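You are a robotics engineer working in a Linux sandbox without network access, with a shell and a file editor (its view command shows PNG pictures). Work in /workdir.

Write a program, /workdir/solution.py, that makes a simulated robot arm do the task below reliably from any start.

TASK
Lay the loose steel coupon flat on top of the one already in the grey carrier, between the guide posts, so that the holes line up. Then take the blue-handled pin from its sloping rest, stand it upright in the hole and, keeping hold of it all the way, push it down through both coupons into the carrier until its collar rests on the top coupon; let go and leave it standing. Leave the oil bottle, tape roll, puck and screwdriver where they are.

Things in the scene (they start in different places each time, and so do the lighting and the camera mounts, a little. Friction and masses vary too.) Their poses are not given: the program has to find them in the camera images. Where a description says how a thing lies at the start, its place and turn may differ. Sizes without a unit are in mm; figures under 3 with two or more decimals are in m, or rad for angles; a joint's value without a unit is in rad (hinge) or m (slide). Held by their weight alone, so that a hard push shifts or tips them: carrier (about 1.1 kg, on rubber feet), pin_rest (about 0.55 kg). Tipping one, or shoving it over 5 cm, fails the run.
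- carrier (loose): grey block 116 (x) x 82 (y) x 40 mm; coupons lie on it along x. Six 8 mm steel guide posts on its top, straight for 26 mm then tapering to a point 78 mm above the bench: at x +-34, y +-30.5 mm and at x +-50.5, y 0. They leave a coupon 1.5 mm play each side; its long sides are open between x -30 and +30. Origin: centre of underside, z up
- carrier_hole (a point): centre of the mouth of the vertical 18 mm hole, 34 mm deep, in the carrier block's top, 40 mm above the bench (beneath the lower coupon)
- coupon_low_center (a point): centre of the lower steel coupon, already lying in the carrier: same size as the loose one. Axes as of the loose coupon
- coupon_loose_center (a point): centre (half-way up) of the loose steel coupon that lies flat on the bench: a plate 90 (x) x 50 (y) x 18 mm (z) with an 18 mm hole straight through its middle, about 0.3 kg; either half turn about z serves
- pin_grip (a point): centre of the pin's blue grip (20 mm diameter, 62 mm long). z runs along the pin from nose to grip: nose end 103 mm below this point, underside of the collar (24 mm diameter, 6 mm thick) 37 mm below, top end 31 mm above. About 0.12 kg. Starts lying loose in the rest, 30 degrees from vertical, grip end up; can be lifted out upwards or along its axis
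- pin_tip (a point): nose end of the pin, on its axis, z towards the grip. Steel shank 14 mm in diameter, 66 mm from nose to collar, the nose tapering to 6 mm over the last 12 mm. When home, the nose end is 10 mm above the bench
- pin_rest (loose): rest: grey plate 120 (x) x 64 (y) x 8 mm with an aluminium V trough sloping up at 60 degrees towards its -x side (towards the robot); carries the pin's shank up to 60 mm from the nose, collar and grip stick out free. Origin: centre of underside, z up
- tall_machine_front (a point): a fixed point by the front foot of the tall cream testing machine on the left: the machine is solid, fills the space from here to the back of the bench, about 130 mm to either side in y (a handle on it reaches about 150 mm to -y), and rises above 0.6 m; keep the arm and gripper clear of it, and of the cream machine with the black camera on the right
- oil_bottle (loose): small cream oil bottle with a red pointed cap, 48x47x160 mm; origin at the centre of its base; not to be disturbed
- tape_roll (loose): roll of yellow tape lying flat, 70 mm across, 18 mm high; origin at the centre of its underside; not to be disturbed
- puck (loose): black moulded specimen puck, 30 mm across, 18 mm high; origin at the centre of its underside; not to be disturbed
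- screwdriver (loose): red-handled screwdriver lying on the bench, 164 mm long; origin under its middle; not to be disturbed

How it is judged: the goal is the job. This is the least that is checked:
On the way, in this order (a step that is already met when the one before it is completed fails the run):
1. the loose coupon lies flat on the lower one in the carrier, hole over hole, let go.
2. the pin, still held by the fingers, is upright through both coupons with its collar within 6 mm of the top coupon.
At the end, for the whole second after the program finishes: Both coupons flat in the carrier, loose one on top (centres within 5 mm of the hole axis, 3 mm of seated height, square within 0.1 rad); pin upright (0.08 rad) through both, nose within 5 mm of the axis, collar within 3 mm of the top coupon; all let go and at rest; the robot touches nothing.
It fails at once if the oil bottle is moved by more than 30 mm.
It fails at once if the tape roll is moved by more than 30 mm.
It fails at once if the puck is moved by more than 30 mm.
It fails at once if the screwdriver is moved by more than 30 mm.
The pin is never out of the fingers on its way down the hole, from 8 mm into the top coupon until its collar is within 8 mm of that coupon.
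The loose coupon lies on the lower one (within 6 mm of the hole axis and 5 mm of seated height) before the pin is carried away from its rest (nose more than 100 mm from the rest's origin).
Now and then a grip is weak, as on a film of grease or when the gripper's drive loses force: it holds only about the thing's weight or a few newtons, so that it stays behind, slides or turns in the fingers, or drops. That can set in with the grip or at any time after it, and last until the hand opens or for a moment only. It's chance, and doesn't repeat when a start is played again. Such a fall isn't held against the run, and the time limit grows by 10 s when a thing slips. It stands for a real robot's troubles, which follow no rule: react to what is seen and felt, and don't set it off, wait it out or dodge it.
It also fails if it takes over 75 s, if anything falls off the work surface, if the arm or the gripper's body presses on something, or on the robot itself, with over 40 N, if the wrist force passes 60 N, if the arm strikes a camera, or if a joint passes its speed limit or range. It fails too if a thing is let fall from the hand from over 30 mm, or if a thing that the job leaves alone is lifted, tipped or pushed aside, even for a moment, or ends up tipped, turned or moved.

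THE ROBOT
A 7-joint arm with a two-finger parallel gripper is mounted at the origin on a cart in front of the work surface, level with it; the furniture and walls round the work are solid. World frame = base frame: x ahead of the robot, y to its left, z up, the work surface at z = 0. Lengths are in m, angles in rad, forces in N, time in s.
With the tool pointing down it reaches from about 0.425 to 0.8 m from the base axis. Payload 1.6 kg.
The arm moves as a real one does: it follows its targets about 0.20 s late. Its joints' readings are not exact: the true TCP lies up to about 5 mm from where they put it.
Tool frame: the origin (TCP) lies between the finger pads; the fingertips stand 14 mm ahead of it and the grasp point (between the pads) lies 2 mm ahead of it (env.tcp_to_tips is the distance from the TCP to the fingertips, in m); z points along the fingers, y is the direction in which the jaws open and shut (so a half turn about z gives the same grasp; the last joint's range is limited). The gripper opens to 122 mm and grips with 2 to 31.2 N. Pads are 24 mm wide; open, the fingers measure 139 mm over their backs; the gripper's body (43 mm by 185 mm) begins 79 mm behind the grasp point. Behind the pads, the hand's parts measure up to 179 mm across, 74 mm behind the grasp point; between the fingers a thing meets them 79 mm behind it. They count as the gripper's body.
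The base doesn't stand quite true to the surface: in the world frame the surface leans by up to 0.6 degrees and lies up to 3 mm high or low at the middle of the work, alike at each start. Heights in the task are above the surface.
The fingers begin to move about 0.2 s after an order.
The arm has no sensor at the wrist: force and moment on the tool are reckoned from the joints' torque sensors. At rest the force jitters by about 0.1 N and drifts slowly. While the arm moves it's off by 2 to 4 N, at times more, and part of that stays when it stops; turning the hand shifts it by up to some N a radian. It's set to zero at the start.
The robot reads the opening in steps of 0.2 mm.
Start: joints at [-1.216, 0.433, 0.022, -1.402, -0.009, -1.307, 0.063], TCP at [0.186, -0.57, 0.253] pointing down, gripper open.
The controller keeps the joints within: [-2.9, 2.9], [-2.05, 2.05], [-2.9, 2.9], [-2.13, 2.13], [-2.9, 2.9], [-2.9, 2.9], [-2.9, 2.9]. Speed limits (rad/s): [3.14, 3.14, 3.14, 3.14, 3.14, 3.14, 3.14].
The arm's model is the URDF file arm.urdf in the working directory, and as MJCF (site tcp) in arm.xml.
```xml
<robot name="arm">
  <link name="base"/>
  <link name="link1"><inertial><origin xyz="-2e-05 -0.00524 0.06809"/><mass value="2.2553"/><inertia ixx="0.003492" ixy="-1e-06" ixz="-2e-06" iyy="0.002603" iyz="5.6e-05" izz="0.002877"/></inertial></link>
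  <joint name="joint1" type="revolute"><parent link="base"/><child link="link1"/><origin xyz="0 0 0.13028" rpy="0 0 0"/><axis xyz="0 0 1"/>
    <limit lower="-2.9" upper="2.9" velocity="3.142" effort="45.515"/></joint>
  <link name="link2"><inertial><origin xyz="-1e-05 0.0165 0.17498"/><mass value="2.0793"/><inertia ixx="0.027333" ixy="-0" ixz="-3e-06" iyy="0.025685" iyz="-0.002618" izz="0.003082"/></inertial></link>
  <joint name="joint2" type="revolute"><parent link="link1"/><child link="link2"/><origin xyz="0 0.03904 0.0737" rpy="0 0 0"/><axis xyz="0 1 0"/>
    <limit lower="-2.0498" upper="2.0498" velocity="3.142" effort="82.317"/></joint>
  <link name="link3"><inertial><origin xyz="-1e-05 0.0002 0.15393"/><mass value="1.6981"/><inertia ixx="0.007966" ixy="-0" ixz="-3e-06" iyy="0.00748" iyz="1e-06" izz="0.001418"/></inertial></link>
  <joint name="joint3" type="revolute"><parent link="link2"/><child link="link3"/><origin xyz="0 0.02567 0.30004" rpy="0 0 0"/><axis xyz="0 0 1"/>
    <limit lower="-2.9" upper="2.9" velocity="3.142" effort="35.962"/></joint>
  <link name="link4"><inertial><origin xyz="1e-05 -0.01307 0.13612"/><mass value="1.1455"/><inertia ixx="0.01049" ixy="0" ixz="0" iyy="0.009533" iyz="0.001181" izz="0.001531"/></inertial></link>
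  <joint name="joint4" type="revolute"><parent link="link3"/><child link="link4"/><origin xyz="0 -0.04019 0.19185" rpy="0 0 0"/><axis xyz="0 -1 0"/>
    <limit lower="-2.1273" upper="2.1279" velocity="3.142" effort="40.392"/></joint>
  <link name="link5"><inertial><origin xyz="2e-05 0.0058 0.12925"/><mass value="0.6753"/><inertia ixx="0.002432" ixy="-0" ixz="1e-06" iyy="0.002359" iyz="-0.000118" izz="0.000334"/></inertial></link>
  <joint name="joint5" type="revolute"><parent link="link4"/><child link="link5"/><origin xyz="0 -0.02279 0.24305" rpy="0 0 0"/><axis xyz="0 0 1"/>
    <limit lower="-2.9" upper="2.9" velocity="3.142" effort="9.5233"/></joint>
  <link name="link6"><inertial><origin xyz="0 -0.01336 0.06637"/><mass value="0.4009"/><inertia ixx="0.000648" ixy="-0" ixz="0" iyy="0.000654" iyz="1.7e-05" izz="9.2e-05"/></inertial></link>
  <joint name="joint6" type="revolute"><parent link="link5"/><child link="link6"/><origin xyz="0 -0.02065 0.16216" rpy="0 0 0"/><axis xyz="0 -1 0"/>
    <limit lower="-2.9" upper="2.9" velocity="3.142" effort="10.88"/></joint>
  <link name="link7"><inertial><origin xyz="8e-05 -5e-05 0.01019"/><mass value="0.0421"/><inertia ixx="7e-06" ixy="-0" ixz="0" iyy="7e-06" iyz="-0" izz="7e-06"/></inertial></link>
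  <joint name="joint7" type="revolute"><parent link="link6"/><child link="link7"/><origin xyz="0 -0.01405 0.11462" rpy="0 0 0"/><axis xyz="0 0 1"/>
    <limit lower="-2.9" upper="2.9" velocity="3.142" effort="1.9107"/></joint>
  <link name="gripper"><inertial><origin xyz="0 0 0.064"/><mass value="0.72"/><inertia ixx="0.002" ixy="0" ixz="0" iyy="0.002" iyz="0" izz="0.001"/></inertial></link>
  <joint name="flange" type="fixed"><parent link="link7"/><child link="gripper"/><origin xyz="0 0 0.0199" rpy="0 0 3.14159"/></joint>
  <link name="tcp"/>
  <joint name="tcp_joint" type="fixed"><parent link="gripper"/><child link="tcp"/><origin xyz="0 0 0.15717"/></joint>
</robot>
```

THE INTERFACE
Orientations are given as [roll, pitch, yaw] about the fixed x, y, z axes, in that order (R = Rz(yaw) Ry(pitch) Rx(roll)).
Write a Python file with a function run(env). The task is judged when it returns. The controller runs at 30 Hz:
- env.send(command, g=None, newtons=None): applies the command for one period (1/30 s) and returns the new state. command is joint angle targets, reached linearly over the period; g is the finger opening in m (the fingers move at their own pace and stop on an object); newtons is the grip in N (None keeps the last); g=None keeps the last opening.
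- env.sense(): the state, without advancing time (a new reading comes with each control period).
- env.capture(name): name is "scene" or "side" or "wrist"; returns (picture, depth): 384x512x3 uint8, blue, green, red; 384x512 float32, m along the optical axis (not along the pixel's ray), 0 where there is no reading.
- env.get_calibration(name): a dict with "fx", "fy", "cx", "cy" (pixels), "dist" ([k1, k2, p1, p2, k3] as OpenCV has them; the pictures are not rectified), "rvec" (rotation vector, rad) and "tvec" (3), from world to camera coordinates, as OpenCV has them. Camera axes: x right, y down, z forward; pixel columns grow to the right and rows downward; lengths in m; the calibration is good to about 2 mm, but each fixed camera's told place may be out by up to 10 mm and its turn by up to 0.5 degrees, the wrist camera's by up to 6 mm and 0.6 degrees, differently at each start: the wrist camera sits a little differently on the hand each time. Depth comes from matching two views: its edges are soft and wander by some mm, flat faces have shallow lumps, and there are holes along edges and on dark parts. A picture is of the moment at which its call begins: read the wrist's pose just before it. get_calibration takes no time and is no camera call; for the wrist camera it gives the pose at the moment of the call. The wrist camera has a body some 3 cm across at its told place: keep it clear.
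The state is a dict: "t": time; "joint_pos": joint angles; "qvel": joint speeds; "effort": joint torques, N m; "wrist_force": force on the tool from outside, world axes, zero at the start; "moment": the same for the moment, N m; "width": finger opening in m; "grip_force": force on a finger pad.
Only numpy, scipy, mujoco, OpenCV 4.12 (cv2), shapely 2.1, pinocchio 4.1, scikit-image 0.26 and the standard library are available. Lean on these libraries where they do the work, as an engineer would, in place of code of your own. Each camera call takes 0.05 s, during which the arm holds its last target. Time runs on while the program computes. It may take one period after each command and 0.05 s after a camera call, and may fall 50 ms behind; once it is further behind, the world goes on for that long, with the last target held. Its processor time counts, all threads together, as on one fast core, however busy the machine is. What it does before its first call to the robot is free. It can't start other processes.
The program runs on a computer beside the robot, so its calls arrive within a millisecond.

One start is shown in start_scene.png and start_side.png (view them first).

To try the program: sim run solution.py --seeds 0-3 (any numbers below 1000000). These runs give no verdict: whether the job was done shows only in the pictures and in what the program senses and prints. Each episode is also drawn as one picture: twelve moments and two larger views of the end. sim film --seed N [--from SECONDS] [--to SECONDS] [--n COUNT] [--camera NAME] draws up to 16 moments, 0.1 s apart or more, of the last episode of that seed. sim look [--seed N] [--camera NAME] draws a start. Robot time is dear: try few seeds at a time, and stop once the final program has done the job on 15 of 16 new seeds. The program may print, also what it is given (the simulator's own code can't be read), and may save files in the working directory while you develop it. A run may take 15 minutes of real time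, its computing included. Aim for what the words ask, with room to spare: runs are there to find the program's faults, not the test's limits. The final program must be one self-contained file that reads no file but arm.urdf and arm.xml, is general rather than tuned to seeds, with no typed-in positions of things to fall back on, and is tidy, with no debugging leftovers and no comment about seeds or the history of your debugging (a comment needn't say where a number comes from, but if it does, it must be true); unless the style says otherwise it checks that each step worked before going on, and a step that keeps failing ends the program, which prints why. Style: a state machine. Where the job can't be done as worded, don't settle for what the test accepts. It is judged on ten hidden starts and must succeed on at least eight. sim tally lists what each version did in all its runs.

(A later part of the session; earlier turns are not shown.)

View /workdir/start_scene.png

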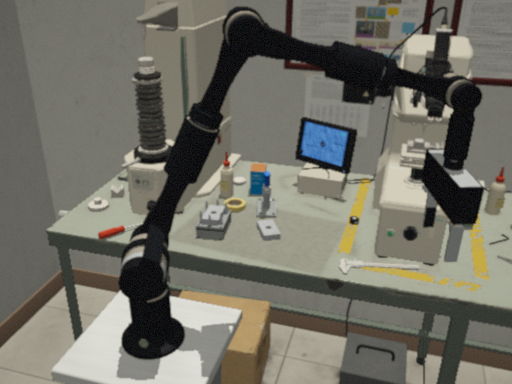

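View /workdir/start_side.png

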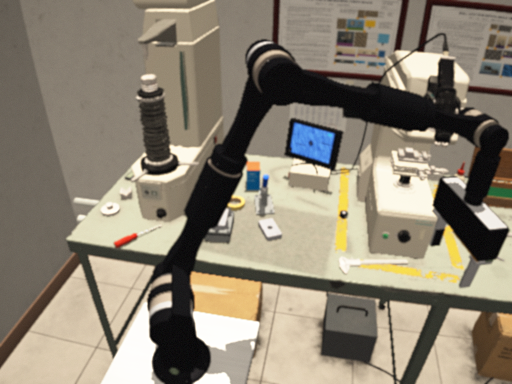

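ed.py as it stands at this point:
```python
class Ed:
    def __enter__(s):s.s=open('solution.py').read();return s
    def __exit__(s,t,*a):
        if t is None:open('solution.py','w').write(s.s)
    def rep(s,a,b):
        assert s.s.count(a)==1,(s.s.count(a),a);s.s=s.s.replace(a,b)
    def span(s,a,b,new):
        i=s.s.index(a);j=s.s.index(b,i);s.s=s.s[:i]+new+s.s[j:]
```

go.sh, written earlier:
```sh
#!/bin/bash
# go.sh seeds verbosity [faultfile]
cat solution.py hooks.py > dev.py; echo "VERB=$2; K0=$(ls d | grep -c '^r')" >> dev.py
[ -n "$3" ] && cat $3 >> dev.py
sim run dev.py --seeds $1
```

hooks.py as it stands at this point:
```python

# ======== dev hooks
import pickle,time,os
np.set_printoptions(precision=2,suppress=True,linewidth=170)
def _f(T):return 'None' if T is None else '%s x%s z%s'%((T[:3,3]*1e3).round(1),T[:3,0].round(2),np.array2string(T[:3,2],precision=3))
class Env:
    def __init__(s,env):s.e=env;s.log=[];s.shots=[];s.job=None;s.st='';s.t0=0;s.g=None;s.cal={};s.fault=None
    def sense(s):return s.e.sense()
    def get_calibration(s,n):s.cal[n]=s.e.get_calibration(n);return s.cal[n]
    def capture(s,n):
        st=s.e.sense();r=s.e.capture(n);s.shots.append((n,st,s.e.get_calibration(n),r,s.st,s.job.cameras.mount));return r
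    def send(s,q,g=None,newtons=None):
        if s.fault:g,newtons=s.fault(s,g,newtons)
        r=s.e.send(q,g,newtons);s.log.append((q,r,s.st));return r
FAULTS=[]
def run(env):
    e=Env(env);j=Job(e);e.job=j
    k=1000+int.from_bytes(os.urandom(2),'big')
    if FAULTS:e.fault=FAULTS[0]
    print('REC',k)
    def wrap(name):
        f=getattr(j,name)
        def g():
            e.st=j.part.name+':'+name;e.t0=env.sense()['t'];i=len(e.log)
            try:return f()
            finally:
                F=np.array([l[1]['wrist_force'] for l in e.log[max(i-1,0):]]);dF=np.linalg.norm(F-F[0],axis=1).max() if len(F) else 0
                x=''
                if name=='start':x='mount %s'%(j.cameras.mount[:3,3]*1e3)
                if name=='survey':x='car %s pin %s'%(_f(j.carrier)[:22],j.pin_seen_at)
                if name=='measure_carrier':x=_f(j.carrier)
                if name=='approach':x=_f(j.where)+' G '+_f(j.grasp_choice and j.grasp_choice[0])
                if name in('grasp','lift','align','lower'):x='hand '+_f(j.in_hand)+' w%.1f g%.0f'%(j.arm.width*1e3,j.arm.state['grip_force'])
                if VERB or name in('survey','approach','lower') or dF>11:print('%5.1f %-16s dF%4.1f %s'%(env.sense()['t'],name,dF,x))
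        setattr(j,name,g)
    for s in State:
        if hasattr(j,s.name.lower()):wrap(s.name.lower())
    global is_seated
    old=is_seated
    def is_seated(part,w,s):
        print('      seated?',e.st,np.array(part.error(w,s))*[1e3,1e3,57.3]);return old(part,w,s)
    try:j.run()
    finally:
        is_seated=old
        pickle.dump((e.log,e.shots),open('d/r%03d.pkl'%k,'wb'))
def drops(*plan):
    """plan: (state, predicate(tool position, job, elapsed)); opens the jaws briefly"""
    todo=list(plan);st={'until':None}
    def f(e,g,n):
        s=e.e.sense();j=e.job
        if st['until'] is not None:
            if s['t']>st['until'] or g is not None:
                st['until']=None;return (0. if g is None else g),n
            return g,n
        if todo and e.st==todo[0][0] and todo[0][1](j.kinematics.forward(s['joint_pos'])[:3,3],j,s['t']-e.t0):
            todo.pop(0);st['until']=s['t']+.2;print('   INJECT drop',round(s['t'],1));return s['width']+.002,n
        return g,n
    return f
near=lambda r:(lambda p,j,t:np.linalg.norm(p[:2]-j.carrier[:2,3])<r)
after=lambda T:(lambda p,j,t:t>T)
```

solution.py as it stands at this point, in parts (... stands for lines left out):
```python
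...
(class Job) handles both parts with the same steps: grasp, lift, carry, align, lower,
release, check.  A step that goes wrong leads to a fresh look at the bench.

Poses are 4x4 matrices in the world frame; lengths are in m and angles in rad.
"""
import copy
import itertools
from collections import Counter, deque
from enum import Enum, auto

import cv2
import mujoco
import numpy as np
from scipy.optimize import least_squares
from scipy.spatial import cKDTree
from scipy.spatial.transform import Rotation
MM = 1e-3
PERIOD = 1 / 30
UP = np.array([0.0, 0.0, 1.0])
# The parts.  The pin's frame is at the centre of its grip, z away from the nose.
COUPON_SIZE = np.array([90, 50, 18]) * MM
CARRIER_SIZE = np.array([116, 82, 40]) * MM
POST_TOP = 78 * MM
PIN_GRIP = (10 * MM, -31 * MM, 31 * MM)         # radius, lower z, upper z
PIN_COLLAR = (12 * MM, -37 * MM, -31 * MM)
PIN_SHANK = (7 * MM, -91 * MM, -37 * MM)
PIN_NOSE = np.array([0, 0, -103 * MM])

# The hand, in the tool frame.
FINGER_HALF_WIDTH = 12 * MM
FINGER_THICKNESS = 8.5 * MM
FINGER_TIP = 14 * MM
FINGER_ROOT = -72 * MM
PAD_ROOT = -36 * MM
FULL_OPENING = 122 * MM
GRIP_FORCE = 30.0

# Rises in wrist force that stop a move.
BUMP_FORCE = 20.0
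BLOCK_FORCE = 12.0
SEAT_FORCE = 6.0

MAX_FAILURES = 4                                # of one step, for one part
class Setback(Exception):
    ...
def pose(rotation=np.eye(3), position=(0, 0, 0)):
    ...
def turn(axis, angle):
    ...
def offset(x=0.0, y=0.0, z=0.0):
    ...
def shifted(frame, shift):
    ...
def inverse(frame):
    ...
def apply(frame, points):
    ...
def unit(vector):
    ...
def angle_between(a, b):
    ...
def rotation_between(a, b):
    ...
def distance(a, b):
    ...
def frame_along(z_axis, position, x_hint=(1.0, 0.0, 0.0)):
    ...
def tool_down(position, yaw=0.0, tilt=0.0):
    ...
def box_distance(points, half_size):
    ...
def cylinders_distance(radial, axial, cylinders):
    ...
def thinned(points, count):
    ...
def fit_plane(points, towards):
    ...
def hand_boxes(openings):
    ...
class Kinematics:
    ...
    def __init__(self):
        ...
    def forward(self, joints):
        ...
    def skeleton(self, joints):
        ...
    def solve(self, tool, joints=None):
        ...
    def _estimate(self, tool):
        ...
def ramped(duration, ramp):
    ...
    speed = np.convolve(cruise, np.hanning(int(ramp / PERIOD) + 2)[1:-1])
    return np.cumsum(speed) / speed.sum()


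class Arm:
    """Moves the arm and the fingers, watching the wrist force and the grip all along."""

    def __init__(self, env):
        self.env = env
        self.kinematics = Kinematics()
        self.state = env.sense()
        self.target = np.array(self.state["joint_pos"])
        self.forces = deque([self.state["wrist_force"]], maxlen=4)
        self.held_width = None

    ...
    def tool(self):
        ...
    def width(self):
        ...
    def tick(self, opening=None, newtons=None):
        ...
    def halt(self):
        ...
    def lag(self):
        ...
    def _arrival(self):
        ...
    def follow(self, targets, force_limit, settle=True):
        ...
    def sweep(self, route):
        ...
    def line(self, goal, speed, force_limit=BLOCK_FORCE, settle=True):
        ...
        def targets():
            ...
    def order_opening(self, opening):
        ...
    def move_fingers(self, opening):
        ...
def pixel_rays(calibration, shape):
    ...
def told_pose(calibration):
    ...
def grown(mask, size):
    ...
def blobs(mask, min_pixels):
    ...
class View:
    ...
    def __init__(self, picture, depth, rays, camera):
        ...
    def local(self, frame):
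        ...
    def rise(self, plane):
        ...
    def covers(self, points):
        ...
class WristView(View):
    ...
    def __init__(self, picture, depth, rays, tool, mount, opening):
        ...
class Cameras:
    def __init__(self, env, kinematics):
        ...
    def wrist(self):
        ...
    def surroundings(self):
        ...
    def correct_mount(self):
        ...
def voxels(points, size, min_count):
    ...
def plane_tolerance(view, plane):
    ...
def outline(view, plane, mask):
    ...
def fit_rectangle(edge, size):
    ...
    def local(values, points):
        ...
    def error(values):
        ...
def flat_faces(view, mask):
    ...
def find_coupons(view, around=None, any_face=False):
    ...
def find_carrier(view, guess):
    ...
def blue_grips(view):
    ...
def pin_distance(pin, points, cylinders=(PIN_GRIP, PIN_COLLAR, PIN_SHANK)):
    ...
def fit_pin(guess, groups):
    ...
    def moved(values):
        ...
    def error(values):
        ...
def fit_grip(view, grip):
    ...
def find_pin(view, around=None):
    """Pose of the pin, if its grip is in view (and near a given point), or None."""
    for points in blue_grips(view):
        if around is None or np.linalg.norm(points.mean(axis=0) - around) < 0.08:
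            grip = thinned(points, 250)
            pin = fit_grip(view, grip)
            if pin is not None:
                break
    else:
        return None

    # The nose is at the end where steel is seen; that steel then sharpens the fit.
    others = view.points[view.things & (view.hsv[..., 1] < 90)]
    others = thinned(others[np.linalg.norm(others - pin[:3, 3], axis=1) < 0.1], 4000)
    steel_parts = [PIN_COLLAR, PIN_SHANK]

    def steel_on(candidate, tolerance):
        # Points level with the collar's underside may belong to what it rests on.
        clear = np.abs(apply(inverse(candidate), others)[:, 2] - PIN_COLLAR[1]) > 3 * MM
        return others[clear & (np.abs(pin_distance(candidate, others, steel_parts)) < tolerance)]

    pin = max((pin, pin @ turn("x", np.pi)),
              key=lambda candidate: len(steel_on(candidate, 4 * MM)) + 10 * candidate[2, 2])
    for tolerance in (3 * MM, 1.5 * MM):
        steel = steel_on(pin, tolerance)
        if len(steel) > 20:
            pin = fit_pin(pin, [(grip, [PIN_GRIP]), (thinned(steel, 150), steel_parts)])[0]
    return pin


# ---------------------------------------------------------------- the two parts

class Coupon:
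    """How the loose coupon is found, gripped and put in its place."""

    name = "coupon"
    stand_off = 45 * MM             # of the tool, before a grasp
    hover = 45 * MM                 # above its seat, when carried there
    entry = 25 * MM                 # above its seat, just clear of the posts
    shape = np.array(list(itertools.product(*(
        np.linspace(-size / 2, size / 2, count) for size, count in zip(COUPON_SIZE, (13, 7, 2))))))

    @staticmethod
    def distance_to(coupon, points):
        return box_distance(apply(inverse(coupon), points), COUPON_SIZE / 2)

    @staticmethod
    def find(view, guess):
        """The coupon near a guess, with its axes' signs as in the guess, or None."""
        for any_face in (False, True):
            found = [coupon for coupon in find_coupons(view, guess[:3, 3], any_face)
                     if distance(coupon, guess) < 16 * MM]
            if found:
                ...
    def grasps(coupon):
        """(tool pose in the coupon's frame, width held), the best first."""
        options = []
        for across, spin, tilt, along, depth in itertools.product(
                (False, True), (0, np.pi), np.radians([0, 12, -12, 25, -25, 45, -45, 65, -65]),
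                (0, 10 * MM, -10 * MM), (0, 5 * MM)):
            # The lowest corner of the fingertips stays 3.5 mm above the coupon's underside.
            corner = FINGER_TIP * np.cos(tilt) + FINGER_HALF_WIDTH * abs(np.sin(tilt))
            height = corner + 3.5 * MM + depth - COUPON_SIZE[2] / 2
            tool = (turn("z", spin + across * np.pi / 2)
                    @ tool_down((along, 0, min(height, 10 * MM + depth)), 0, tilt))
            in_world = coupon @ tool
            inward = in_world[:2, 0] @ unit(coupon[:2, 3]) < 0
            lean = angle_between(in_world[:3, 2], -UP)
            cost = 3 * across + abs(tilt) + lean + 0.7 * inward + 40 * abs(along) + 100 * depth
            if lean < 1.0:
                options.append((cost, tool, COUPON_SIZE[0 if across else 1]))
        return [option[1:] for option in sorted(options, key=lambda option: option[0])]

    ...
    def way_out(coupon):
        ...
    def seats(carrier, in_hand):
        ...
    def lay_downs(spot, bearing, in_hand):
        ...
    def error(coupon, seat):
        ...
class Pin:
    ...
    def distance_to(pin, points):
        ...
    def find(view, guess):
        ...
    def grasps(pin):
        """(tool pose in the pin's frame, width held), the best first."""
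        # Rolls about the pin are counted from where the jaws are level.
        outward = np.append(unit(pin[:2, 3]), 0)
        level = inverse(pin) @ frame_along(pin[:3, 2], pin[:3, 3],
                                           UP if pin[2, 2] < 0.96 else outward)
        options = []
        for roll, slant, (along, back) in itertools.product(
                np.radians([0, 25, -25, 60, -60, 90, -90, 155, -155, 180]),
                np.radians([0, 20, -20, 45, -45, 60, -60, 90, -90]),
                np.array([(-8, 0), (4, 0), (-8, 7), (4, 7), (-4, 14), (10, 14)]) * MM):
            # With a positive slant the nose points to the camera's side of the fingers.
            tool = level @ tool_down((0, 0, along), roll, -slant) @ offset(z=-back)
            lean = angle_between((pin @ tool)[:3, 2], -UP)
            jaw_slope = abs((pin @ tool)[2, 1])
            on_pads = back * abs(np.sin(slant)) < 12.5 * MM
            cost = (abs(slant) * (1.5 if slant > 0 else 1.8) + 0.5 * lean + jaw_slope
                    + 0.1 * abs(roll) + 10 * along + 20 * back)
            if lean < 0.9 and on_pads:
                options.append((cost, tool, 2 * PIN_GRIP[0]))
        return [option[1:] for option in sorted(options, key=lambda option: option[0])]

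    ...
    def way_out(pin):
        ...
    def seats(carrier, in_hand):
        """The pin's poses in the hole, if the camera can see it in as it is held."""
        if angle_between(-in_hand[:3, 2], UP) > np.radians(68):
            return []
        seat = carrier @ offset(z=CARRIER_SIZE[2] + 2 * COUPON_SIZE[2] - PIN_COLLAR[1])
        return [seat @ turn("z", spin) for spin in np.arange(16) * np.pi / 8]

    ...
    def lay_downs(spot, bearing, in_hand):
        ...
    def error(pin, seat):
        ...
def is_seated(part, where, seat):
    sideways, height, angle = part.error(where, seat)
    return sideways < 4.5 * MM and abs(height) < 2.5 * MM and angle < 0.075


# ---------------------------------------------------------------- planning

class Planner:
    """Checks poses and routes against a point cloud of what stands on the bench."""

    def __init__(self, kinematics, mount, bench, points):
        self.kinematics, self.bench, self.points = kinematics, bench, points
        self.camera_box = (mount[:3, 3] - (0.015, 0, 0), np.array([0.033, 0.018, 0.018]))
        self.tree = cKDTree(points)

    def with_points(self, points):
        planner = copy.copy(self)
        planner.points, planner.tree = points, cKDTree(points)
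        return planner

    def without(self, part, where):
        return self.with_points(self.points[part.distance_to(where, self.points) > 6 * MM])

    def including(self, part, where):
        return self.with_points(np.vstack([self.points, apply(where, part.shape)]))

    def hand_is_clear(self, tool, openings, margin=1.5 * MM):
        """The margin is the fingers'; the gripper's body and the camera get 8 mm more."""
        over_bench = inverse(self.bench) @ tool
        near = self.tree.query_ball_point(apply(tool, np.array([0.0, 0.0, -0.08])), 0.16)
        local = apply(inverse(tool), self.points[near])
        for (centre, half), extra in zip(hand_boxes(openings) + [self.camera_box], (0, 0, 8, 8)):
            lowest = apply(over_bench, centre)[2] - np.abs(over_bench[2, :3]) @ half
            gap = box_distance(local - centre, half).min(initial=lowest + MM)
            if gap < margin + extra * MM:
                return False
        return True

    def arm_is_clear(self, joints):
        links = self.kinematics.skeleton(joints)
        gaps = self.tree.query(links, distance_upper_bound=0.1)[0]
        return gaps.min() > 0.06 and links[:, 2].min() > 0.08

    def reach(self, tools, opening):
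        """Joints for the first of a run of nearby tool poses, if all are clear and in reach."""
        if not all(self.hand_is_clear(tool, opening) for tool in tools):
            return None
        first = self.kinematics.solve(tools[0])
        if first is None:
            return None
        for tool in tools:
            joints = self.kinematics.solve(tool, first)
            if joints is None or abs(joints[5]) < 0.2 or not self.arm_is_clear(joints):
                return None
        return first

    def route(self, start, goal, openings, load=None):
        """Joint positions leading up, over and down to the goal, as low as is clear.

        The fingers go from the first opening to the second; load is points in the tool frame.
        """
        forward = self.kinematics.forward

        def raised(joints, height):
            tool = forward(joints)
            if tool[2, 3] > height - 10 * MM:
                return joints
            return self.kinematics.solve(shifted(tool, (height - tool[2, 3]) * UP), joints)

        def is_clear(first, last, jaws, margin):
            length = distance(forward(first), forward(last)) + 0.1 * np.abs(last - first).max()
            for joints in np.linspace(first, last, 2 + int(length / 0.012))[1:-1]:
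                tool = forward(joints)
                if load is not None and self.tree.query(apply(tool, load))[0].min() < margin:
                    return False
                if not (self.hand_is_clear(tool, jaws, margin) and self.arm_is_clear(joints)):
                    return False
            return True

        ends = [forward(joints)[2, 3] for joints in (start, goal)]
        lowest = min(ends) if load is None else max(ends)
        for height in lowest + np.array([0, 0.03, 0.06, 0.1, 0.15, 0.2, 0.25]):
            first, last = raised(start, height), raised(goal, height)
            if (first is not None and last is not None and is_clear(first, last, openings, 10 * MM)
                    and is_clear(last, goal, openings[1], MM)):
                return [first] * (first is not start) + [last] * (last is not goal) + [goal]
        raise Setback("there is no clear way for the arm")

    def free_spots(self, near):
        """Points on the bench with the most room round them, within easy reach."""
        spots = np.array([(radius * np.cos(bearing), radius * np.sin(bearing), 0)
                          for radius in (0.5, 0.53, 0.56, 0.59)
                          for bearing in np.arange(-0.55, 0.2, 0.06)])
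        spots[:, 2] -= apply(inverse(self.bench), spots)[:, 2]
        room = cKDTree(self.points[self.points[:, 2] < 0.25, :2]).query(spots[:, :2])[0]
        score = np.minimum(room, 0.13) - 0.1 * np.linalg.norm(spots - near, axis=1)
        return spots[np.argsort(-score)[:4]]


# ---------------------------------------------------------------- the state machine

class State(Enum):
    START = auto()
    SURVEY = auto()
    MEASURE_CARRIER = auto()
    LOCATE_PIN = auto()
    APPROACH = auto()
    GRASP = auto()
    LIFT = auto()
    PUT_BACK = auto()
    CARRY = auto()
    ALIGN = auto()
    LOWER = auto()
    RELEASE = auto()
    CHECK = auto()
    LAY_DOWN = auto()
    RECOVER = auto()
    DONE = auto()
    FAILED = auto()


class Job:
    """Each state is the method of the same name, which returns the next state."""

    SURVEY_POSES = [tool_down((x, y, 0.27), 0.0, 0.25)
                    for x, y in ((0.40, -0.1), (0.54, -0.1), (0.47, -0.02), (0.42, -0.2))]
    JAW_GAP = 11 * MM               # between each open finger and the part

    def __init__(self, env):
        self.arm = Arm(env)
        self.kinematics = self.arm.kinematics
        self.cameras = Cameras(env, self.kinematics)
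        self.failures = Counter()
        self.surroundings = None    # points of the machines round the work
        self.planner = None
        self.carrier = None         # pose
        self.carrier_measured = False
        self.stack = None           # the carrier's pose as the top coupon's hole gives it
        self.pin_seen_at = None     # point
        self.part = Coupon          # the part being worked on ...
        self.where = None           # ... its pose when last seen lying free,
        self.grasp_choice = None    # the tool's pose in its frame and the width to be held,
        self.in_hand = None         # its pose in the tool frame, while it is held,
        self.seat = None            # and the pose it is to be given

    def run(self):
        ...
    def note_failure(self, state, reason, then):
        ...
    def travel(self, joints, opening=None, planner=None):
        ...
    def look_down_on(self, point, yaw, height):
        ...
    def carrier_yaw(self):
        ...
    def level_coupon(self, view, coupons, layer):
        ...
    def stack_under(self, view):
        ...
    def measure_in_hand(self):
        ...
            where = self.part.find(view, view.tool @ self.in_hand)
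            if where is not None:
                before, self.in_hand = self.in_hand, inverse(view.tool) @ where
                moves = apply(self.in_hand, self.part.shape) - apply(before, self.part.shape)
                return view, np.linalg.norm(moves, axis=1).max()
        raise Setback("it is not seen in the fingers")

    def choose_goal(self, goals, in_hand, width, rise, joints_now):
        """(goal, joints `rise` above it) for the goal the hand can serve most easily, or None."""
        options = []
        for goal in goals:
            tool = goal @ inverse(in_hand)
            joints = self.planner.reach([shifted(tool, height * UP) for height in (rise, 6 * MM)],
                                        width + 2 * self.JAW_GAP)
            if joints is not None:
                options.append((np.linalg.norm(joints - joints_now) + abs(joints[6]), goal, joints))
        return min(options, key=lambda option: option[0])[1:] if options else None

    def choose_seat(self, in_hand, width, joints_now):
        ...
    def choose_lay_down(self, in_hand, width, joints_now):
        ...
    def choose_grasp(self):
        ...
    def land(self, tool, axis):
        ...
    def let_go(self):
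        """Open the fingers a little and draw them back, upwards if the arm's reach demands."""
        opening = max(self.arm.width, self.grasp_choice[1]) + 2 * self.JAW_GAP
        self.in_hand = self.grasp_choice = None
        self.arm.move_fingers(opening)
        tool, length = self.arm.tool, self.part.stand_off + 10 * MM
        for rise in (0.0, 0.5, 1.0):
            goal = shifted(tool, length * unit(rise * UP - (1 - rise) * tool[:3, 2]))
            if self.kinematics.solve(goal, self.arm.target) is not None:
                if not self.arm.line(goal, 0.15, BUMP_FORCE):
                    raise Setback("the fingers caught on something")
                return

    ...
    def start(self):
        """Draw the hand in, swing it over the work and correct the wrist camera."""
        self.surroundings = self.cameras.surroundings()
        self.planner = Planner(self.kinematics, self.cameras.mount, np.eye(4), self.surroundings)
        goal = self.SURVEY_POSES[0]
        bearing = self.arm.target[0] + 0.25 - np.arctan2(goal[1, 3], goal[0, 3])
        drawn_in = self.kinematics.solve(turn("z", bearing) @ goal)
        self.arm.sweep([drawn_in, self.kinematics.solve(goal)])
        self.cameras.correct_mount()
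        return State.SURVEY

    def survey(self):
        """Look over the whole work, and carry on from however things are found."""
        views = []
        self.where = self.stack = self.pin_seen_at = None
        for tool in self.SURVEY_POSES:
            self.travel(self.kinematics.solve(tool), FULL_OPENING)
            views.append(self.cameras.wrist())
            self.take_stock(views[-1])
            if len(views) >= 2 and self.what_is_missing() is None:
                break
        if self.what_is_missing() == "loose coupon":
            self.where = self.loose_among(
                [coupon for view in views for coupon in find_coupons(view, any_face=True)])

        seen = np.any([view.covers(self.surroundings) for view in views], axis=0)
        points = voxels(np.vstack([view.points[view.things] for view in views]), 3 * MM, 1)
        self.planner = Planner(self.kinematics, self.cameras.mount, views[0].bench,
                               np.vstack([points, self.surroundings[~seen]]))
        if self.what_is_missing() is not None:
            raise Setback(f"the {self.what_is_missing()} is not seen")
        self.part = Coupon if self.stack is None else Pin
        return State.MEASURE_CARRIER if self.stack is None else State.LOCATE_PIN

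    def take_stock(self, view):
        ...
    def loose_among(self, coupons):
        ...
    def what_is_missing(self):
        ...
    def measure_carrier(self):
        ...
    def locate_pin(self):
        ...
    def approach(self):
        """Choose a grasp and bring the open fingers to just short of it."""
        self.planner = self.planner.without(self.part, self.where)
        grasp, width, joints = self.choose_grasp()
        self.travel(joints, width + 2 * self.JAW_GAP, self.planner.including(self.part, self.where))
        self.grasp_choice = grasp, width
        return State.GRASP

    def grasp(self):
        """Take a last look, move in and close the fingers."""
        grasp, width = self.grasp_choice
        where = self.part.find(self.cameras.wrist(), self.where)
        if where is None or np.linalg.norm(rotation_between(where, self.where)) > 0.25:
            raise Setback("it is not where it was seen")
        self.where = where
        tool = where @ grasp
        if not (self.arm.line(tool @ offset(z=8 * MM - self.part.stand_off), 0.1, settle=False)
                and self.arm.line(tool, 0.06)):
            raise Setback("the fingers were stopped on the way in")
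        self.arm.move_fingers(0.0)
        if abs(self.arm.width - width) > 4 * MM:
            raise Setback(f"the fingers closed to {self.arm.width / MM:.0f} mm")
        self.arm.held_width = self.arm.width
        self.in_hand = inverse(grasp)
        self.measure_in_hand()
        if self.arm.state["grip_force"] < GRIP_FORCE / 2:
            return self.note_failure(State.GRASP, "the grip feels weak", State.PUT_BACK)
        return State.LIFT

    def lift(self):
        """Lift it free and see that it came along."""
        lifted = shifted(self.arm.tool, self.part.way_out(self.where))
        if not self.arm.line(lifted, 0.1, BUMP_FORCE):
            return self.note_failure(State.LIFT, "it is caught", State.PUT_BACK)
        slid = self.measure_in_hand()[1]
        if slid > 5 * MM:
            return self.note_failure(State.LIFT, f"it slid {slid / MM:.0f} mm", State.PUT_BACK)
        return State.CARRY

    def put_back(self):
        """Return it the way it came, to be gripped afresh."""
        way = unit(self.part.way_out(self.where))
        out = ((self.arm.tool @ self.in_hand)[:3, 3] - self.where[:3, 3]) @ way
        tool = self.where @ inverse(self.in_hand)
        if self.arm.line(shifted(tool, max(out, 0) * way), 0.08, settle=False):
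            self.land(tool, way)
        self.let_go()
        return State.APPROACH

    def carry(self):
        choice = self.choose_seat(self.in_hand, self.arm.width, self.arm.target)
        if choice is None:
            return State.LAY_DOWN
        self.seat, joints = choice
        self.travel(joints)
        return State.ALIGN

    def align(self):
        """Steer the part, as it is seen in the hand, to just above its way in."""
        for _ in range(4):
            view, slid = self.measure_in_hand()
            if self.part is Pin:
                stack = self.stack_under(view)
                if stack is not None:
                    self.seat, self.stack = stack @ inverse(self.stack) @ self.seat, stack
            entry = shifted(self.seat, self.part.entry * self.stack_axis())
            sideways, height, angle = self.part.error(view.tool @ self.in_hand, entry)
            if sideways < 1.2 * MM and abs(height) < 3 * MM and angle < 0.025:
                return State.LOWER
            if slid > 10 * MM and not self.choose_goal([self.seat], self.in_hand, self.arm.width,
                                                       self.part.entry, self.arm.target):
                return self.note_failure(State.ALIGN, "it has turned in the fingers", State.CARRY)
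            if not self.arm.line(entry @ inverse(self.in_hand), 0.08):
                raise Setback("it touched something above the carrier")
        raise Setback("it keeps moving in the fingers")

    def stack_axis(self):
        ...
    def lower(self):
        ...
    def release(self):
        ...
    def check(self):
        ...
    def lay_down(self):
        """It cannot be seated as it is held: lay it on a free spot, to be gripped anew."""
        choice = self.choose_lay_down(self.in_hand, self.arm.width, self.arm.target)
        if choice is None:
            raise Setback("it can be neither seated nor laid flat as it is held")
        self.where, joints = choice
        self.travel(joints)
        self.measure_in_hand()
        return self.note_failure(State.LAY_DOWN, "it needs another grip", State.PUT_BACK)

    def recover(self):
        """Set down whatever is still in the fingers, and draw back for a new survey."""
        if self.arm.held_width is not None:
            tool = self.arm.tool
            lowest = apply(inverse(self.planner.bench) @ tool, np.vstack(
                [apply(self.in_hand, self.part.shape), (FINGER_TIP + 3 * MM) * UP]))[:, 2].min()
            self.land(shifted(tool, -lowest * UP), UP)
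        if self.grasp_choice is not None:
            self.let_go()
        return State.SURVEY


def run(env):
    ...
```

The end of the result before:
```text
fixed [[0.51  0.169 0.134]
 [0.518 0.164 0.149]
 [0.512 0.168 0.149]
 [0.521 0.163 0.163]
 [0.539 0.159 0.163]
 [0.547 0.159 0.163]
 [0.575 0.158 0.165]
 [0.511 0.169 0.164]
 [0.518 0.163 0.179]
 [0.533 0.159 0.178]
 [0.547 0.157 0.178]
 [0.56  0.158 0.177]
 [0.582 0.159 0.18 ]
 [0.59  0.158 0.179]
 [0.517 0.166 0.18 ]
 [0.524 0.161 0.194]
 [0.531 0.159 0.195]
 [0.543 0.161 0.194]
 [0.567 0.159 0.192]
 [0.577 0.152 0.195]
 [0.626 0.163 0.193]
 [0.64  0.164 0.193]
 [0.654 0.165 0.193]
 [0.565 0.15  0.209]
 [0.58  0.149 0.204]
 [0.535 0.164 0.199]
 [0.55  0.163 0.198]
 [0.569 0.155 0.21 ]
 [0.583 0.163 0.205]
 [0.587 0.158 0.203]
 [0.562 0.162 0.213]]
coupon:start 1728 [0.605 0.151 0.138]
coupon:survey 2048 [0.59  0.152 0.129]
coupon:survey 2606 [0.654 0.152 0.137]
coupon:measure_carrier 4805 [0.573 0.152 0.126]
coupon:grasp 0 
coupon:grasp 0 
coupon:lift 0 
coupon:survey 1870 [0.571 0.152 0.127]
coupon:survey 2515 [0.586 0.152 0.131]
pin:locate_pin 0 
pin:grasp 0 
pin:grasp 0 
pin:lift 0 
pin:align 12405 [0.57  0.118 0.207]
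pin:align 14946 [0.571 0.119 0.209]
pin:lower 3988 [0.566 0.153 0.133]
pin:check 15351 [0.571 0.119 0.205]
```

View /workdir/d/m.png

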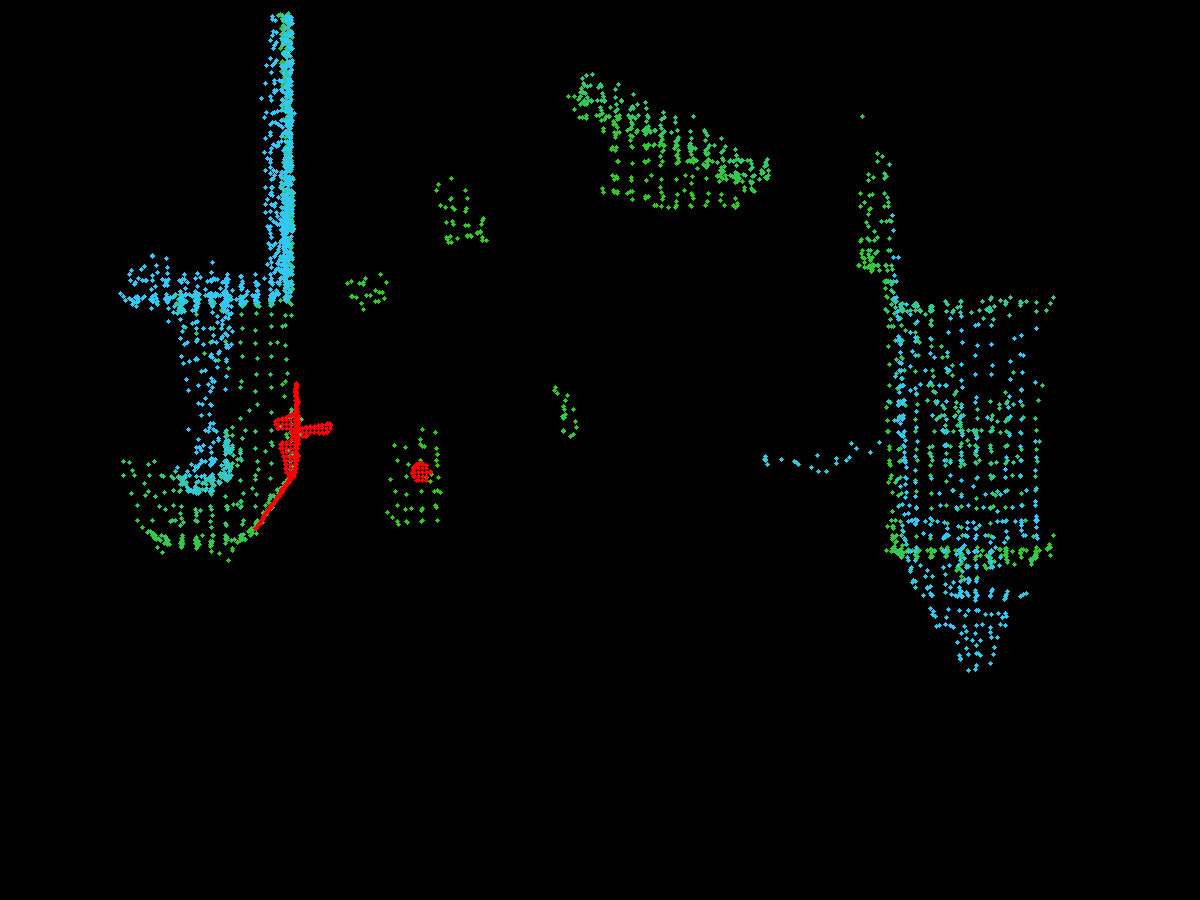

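```bash
cd /workdir; python - <<'E'
from ed import Ed
with Ed() as e:
    e.rep("from collections import Counter, deque\n","from collections import Counter, deque, namedtuple\n")
    e.rep('''class Coupon:
''','''# The tool's pose in the part's frame, the width held, and the opening to come in with.
Grasp = namedtuple("Grasp", "tool width opening")


def best_first(options):
    """Grasps from (cost, tool, width) options; a narrow opening is a second choice."""
    grasps = [(cost + extra, Grasp(tool, width, width + 2 * gap)) for cost, tool, width in options
              for gap, extra in ((JAW_GAP, 0.0), (4 * MM, 0.6))]
    return [grasp for _, grasp in sorted(grasps, key=lambda pair: pair[0])]


class Coupon:
''')
    e.rep("GRIP_FORCE = 30.0\n","JAW_GAP = 11 * MM                               # between each open finger and the part\nGRIP_FORCE = 30.0\n")
    e.rep('''"""(tool pose in the coupon's frame, width held), the best first."""''','''"""Grasps across its width, then across its length, the best first."""''')
    e.rep('''COUPON_SIZE[0 if across else 1]))
        return [option[1:] for option in sorted(options, key=lambda option: option[0])]
''','''COUPON_SIZE[0 if across else 1]))
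        return best_first(options)
''')
    e.span('''        """(tool pose in the pin's frame''',"    @staticmethod\n    def way_out(pin)",'''        """Grasps on its grip, then on its shank, the best first."""
        # Rolls about the pin are counted from where the jaws are level.
        outward = np.append(unit(pin[:2, 3]), 0)
        level = inverse(pin) @ frame_along(pin[:3, 2], pin[:3, 3],
                                           UP if pin[2, 2] < 0.96 else outward)
        # A place is how far along the pin the fingers aim, and how far short they stop.
        places = np.array([(-8, 0), (4, 0), (-8, 7), (4, 7), (-4, 14), (10, 14), (26, 7),
                           (-54, 6), (-66, 6), (-78, 6), (-90, 6)]) * MM
        options = []
        for roll, slant in itertools.product(
                np.radians([0, 25, -25, 60, -60, 90, -90, 155, -155, 180]),
                np.radians([0, 20, -20, 45, -45, 60, -60, 90, -90])):
            # With a positive slant the nose points to the camera's side of the fingers.
            aim = level @ tool_down((0, 0, 0), roll, -slant)
            lean = angle_between((pin @ aim)[:3, 2], -UP)
            cost = (abs(slant) * (1.5 if slant > 0 else 1.8) + 0.5 * lean
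                    + abs((pin @ aim)[2, 1]) + 0.1 * abs(roll))
            for along, short in places if lean < 0.9 else ():
                on_shank = along < PIN_COLLAR[1]
                if short * abs(np.sin(slant)) > 12.5 * MM or (on_shank and abs(slant) < 1.5):
                    continue
                options.append((cost + 20 * abs(along + 8 * MM) + 20 * short,
                                offset(z=along) @ aim @ offset(z=-short),
                                2 * (PIN_SHANK if on_shank else PIN_GRIP)[0]))
        return best_first(options)

''')
    e.rep('''        """The pin's poses in the hole, if the camera can see it in as it is held."""
        if angle_between(-in_hand[:3, 2], UP) > np.radians(68):
''','''        """The pin's poses in the hole, if it is held by its grip and the camera can see it in."""
        if (inverse(in_hand)[2, 3] < PIN_GRIP[1]
                or angle_between(-in_hand[:3, 2], UP) > np.radians(68)):
''')
    e.span("    SURVEY_POSES =","    def __init__(self, env):\n        self.arm",'''    SURVEY_POSES = [tool_down((x, y, 0.27), 0.0, 0.25)
                    for x, y in ((0.40, -0.12), (0.54, -0.12), (0.50, 0.0), (0.42, -0.2))]

''')
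    e.span("        self.grasp_choice = None    #","        self.in_hand = None  ",'''        self.grip = None            # the Grasp chosen for it,
        self.aside = False          # whether that grasp only serves to move it elsewhere,
''')
    e.span("    def choose_goal(","    def land(",'''    def choose_goal(self, goals, in_hand, rise, joints_now):
        """(goal, joints `rise` above it) for the goal the hand can serve most easily, or None."""
        options = []
        for goal in goals:
            tool = goal @ inverse(in_hand)
            joints = self.planner.reach([shifted(tool, height * UP) for height in (rise, 6 * MM)],
                                        self.grip.width + 2 * JAW_GAP)
            if joints is not None:
                options.append((np.linalg.norm(joints - joints_now) + abs(joints[6]), goal, joints))
        return min(options, key=lambda option: option[0])[1:] if options else None

    def choose_seat(self, in_hand, joints_now):
        seats = self.part.seats(self.stack if self.part is Pin else self.carrier, in_hand)
        return self.choose_goal(seats, in_hand, self.part.hover, joints_now)

    def choose_lay_down(self, in_hand, joints_now):
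        for spot in self.planner.free_spots(self.where[:3, 3]):
            goals = self.part.lay_downs(spot, np.arctan2(spot[1], spot[0]), in_hand)
            choice = self.choose_goal(goals, in_hand, 30 * MM, joints_now)
            if choice is not None:
                return choice
        return None

    def choose_grasp(self):
        """Set the best grasp that lets the part be seated or, failing that, moved aside.

        Returns the joints that put the hand just short of it.
        """
        possible = []
        for self.grip in self.part.grasps(self.where):
            tool = self.where @ self.grip.tool
            if not self.planner.hand_is_clear(tool, self.grip.opening):
                continue
            tools = [tool @ offset(z=-back * self.part.stand_off) for back in (1, 0.5, 0)]
            joints = self.planner.reach(tools + [shifted(tool, self.part.way_out(self.where))],
                                        self.grip.opening)
            if joints is not None:
                if self.choose_seat(inverse(self.grip.tool), joints):
                    self.aside = False
                    return joints
                possible.append((self.grip, joints))
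        for self.grip, joints in possible:
            if self.choose_lay_down(inverse(self.grip.tool), joints):
                self.aside = True
                return joints
        self.grip = None
        raise Setback("there is no way to grip it where it lies")

''')
    e.rep('''        opening = max(self.arm.width, self.grasp_choice[1]) + 2 * self.JAW_GAP
        self.in_hand = self.grasp_choice = None
''','''        opening = max(self.arm.width + 8 * MM, self.grip.opening)
        self.in_hand = self.grip = None
''')
    e.span("        grasp, width, joints = self.choose_grasp()","    def put_back",'''        joints = self.choose_grasp()
        self.travel(joints, self.grip.opening, self.planner.including(self.part, self.where))
        return State.GRASP

    def grasp(self):
        """Take a last look, move in and close the fingers."""
        where = self.part.find(self.cameras.wrist(), self.where)
        if where is None or np.linalg.norm(rotation_between(where, self.where)) > 0.25:
            raise Setback("it is not where it was seen")
        self.where = where
        tool = where @ self.grip.tool
        if not (self.arm.line(tool @ offset(z=8 * MM - self.part.stand_off), 0.1, settle=False)
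                and self.arm.line(tool, 0.06)):
            raise Setback("the fingers were stopped on the way in")
        self.arm.move_fingers(0.0)
        if abs(self.arm.width - self.grip.width) > 4 * MM:
            raise Setback(f"the fingers closed to {self.arm.width / MM:.0f} mm")
        self.arm.held_width = self.arm.width
        self.in_hand = inverse(self.grip.tool)
        if self.arm.state["grip_force"] < GRIP_FORCE / 2:
            return self.note_failure(State.GRASP, "the grip feels weak", State.PUT_BACK)
        if not self.aside:
            self.measure_in_hand()
        return State.LIFT

    def lift(self):
        """Lift it free and see that it came along."""
        lifted = shifted(self.arm.tool, self.part.way_out(self.where))
        if not self.arm.line(lifted, 0.1, BUMP_FORCE):
            return self.note_failure(State.LIFT, "it is caught", State.PUT_BACK)
        if self.aside:              # it may be out of the camera's sight; the grip is watched
            return State.LAY_DOWN
        slid = self.measure_in_hand()[1]
        if slid > 5 * MM:
            return self.note_failure(State.LIFT, f"it slid {slid / MM:.0f} mm", State.PUT_BACK)
        return State.CARRY

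''')
    e.rep("self.choose_seat(self.in_hand, self.arm.width, self.arm.target)","self.choose_seat(self.in_hand, self.arm.target)")
    e.rep("self.choose_lay_down(self.in_hand, self.arm.width, self.arm.target)","self.choose_lay_down(self.in_hand, self.arm.target)")
    e.rep('''self.choose_goal([self.seat], self.in_hand, self.arm.width,
                                                       self.part.entry, self.arm.target):''','''self.choose_goal([self.seat], self.in_hand, self.part.entry,
                                                       self.arm.target):''')
    e.rep('''        self.travel(joints)
        self.measure_in_hand()
''','''        self.travel(joints)
''')
    e.rep("        if self.grasp_choice is not None:\n","        if self.grip is not None:\n")
    e.rep('''        self.cameras.correct_mount()
''','''        self.cameras.correct_mount()
        self.surroundings = np.vstack([self.surroundings, self.cameras.surroundings()])
''')
    e.rep('''            if len(views) >= 2 and self.what_is_missing() is None:''','''            if len(views) >= least and self.what_is_missing() is None:''')
    e.rep('''        views = []
''','''        views = []
        least = 3 if self.carrier is None else 2
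''')
    e.span("        seen = np.any(","        if self.what_is_missing() is not None",'''        # The wrist camera's points replace the coarser ones; what is high up does not move.
        seen = np.any([view.covers(self.surroundings) for view in views], axis=0)
        points = voxels(np.vstack([view.points[view.things] for view in views]), 3 * MM, 1)
        high = points[:, 2] > 0.18
        self.surroundings = np.vstack([
            self.surroundings[~seen | (self.surroundings[:, 2] > 0.2)], points[high]])
        self.planner = Planner(self.kinematics, self.cameras.mount, views[0].bench,
                               np.vstack([points[~high], self.surroundings]))
''')
    e.rep("(self.surroundings[:, 2] > 0.2)","(self.surroundings[:, 2] > 0.18)")
    e.rep("        high = points[:, 2] > 0.18\n","        high = points[:, 2] > ABOVE_LOOSE_THINGS\n")
    e.rep("self.surroundings[~seen | (self.surroundings[:, 2] > 0.18)], points[high]])","self.surroundings[~seen | (self.surroundings[:, 2] > ABOVE_LOOSE_THINGS)], points[high]])")
    e.rep("PIN_NOSE = np.array([0, 0, -103 * MM])\n","PIN_NOSE = np.array([0, 0, -103 * MM])\nABOVE_LOOSE_THINGS = 185 * MM                   # the tallest is the 160 mm oil bottle\n")
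E
sed -i 's/j.grasp_choice and j.grasp_choice\[0\])/j.grip and j.grip.tool)+" aside=%s"%j.aside/' hooks.py
sed -i "s/pickle.dump((e.log,e.shots),open('d\/r%03d.pkl'%k,'wb'))/pickle.dump((e.log,e.shots),open('d\/r%03d.pkl'%k,'wb'));np.save('d\/c%d.npy'%k,j.planner.points)/" hooks.py
grep -n "grasp_choice\|self.JAW" solution.py; ./go.sh 6-6 1 fB.py
```

```text
seed 6: ran (84.4 s, 2.02 s of it while the program computed)
  peaks (forces smoothed over 0.04 s; joint_speed as a share of its limit): {'wrist_N': 10.05, 'joint_speed': 0.67}
  printed:
    REC 41017
      3.1 start            dF 6.6 mount [  66.84  -10.85 -133.05]
      7.1 survey           dF 4.6 car [490.  -53.6   1.6] x[ pin [ 0.62 -0.12  0.12]
      8.8 measure_carrier  dF 3.4 [491.7 -54.    2.3] x[ 1.   -0.08 -0.01] z[ 0.007 -0.007  1.   ]
     10.7 approach         dF 3.2 [ 490.8 -280.5    8.8] x[-1.   -0.    0.01] z[ 0.01  -0.011  1.   ] G [ 0.  0. 15.] x[-0.98  0.    0.21] z[-0.208  0.    -0.978] aside=False
     12.6 grasp            dF 3.2 hand [-2.9 -0.1 14.7] x[-0.98 -0.   -0.21] z[ 0.209  0.    -0.978] w49.8 g30
     13.6 lift             dF 8.3 hand [-2.9 -0.2 14.7] x[-0.98  0.   -0.21] z[ 0.208  0.    -0.978] w49.8 g30
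     15.7 carry            dF 4.8 
     16.6 align            dF 2.4 hand [-2.8 -0.1 14.7] x[-0.98  0.   -0.21] z[ 0.209 -0.    -0.978] w49.8 g30
          seated? coupon:lower [1.51 0.22 0.08]
     18.4 lower            dF 8.3 hand [-2.8 -0.  14.6] x[-0.98 -0.   -0.21] z[ 0.213 -0.001 -0.977] w49.8 g30
     20.0 release          dF 8.5 
          seated? coupon:check [1.01 0.08 0.05]
     20.1 check            dF 0.0 
     21.8 locate_pin       dF 3.0 
     23.4 approach         dF 3.2 [ 623.7 -115.7  120.2] x[0.86 0.01 0.5 ] z[-0.505  0.019  0.863] G [ 0.  0. -8.] x[ 1.   -0.04 -0.  ] z[-0. -0. -1.] aside=False
     25.7 grasp            dF 3.5 hand [ 0.3 -0.  -8.1] x[ 1.   -0.04  0.  ] z[ 0.005  0.014 -1.   ] w19.3 g30
     27.2 lift             dF 5.7 hand [ 0.4  0.  -8.1] x[ 1.   -0.04  0.01] z[ 0.008  0.007 -1.   ] w19.3 g30
       INJECT drop 27.6
     28.2 carry            dF 3.2 
    28.2 s, CARRY (pin): it slipped out of the fingers
     29.9 recover          dF 3.6 
     33.0 survey           dF 4.5 car [491.7 -54.    2.3] x[ pin [ 0.5  -0.15  0.01]
     34.5 locate_pin       dF 3.6 
     36.3 approach         dF 4.7 [ 503.6 -144.7   12.8] x[-0.04  1.   -0.  ] z[-0.998 -0.042 -0.036] G [-0. -7. -8.] x[-0. -0. -1.] z[ 0.002  1.    -0.   ] aside=True
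     38.6 grasp            dF 3.0 hand [-8.  0.  7.] x[-0. -1.  0.] z[-1.  0. -0.] w19.3 g30
     39.5 lift             dF 5.3 hand [-8.  0.  7.] x[-0. -1.  0.] z[-1.  0. -0.] w19.3 g30
    41.8 s, LAY_DOWN (pin): it needs another grip
     41.8 lay_down         dF 6.4 
     45.2 put_back         dF12.7 
     46.5 approach         dF 4.4 [ 481.8 -220.9   12.2] x[-1.    0.08 -0.  ] z[-0.081 -0.997 -0.   ] G [ -0.  -12.1   3. ] x[-0.   -0.5  -0.87] z[ 0.001  0.866 -0.5  ] aside=False
     48.9 grasp            dF 3.6 hand [-3.6 -0.1 11.8] x[ 0. -1.  0.] z[-0.866 -0.006 -0.5  ] w19.0 g30
     49.8 lift             dF 5.5 hand [-3.7  0.  11.9] x[ 0. -1.  0.] z[-0.853 -0.004 -0.522] w19.0 g30
     49.9 carry            dF 0.0 
    49.8 s, CARRY (pin): there is no clear way for the arm
     53.8 recover          dF 5.6 
     58.2 survey           dF 8.8 car [491.7 -54.    2.3] x[ pin [ 0.48 -0.23  0.02]
     59.7 locate_pin       dF 3.1 
     62.6 approach         dF 6.9 [ 480.5 -222.7   16.2] x[ 1.   -0.09  0.01] z[-0.089 -0.992  0.085] G [ 0.   4.9 -3.1] x[ 0.01  0.71 -0.71] z[-0.006 -0.707 -0.707] aside=False
     64.9 grasp            dF 4.1 hand [-5.6 -0.1  1.2] x[ 0.    1.   -0.01] z[-0.71  -0.004 -0.705] w19.5 g30
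     65.9 lift             dF 5.5 hand [-5.4 -0.1  1.3] x[ 0.    1.   -0.01] z[-0.706 -0.003 -0.708] w19.5 g30
     66.0 carry            dF 0.0 
    65.8 s, CARRY (pin): there is no clear way for the arm
     70.2 recover          dF 8.7 
     74.7 survey           dF 6.5 car [491.7 -54.    2.3] x[ pin [ 0.48 -0.22  0.02]
     76.3 locate_pin       dF 3.6 
     79.1 approach         dF 7.0 [ 481.  -222.4   16.2] x[ 1.   -0.07  0.01] z[-0.075 -0.994  0.085] G [ 0.   4.9 -3.1] x[ 0.    0.71 -0.71] z[-0.005 -0.707 -0.707] aside=False
     82.0 grasp            dF 2.9 hand [-5.4 -0.   1.3] x[ 0.    1.   -0.01] z[-0.708 -0.003 -0.706] w19.5 g30
     82.9 lift             dF 3.5 hand [-5.5 -0.1  1.1] x[ 0.    1.   -0.01] z[-0.704 -0.004 -0.71 ] w19.5 g30
     83.0 carry            dF 0.0 
    82.9 s, CARRY (pin): there is no clear way for the arm
    Giving up at step CARRY: there is no clear way for the arm
seed 6 drawn, picture: /workdir/pics/film_13_6.png
1 run
```

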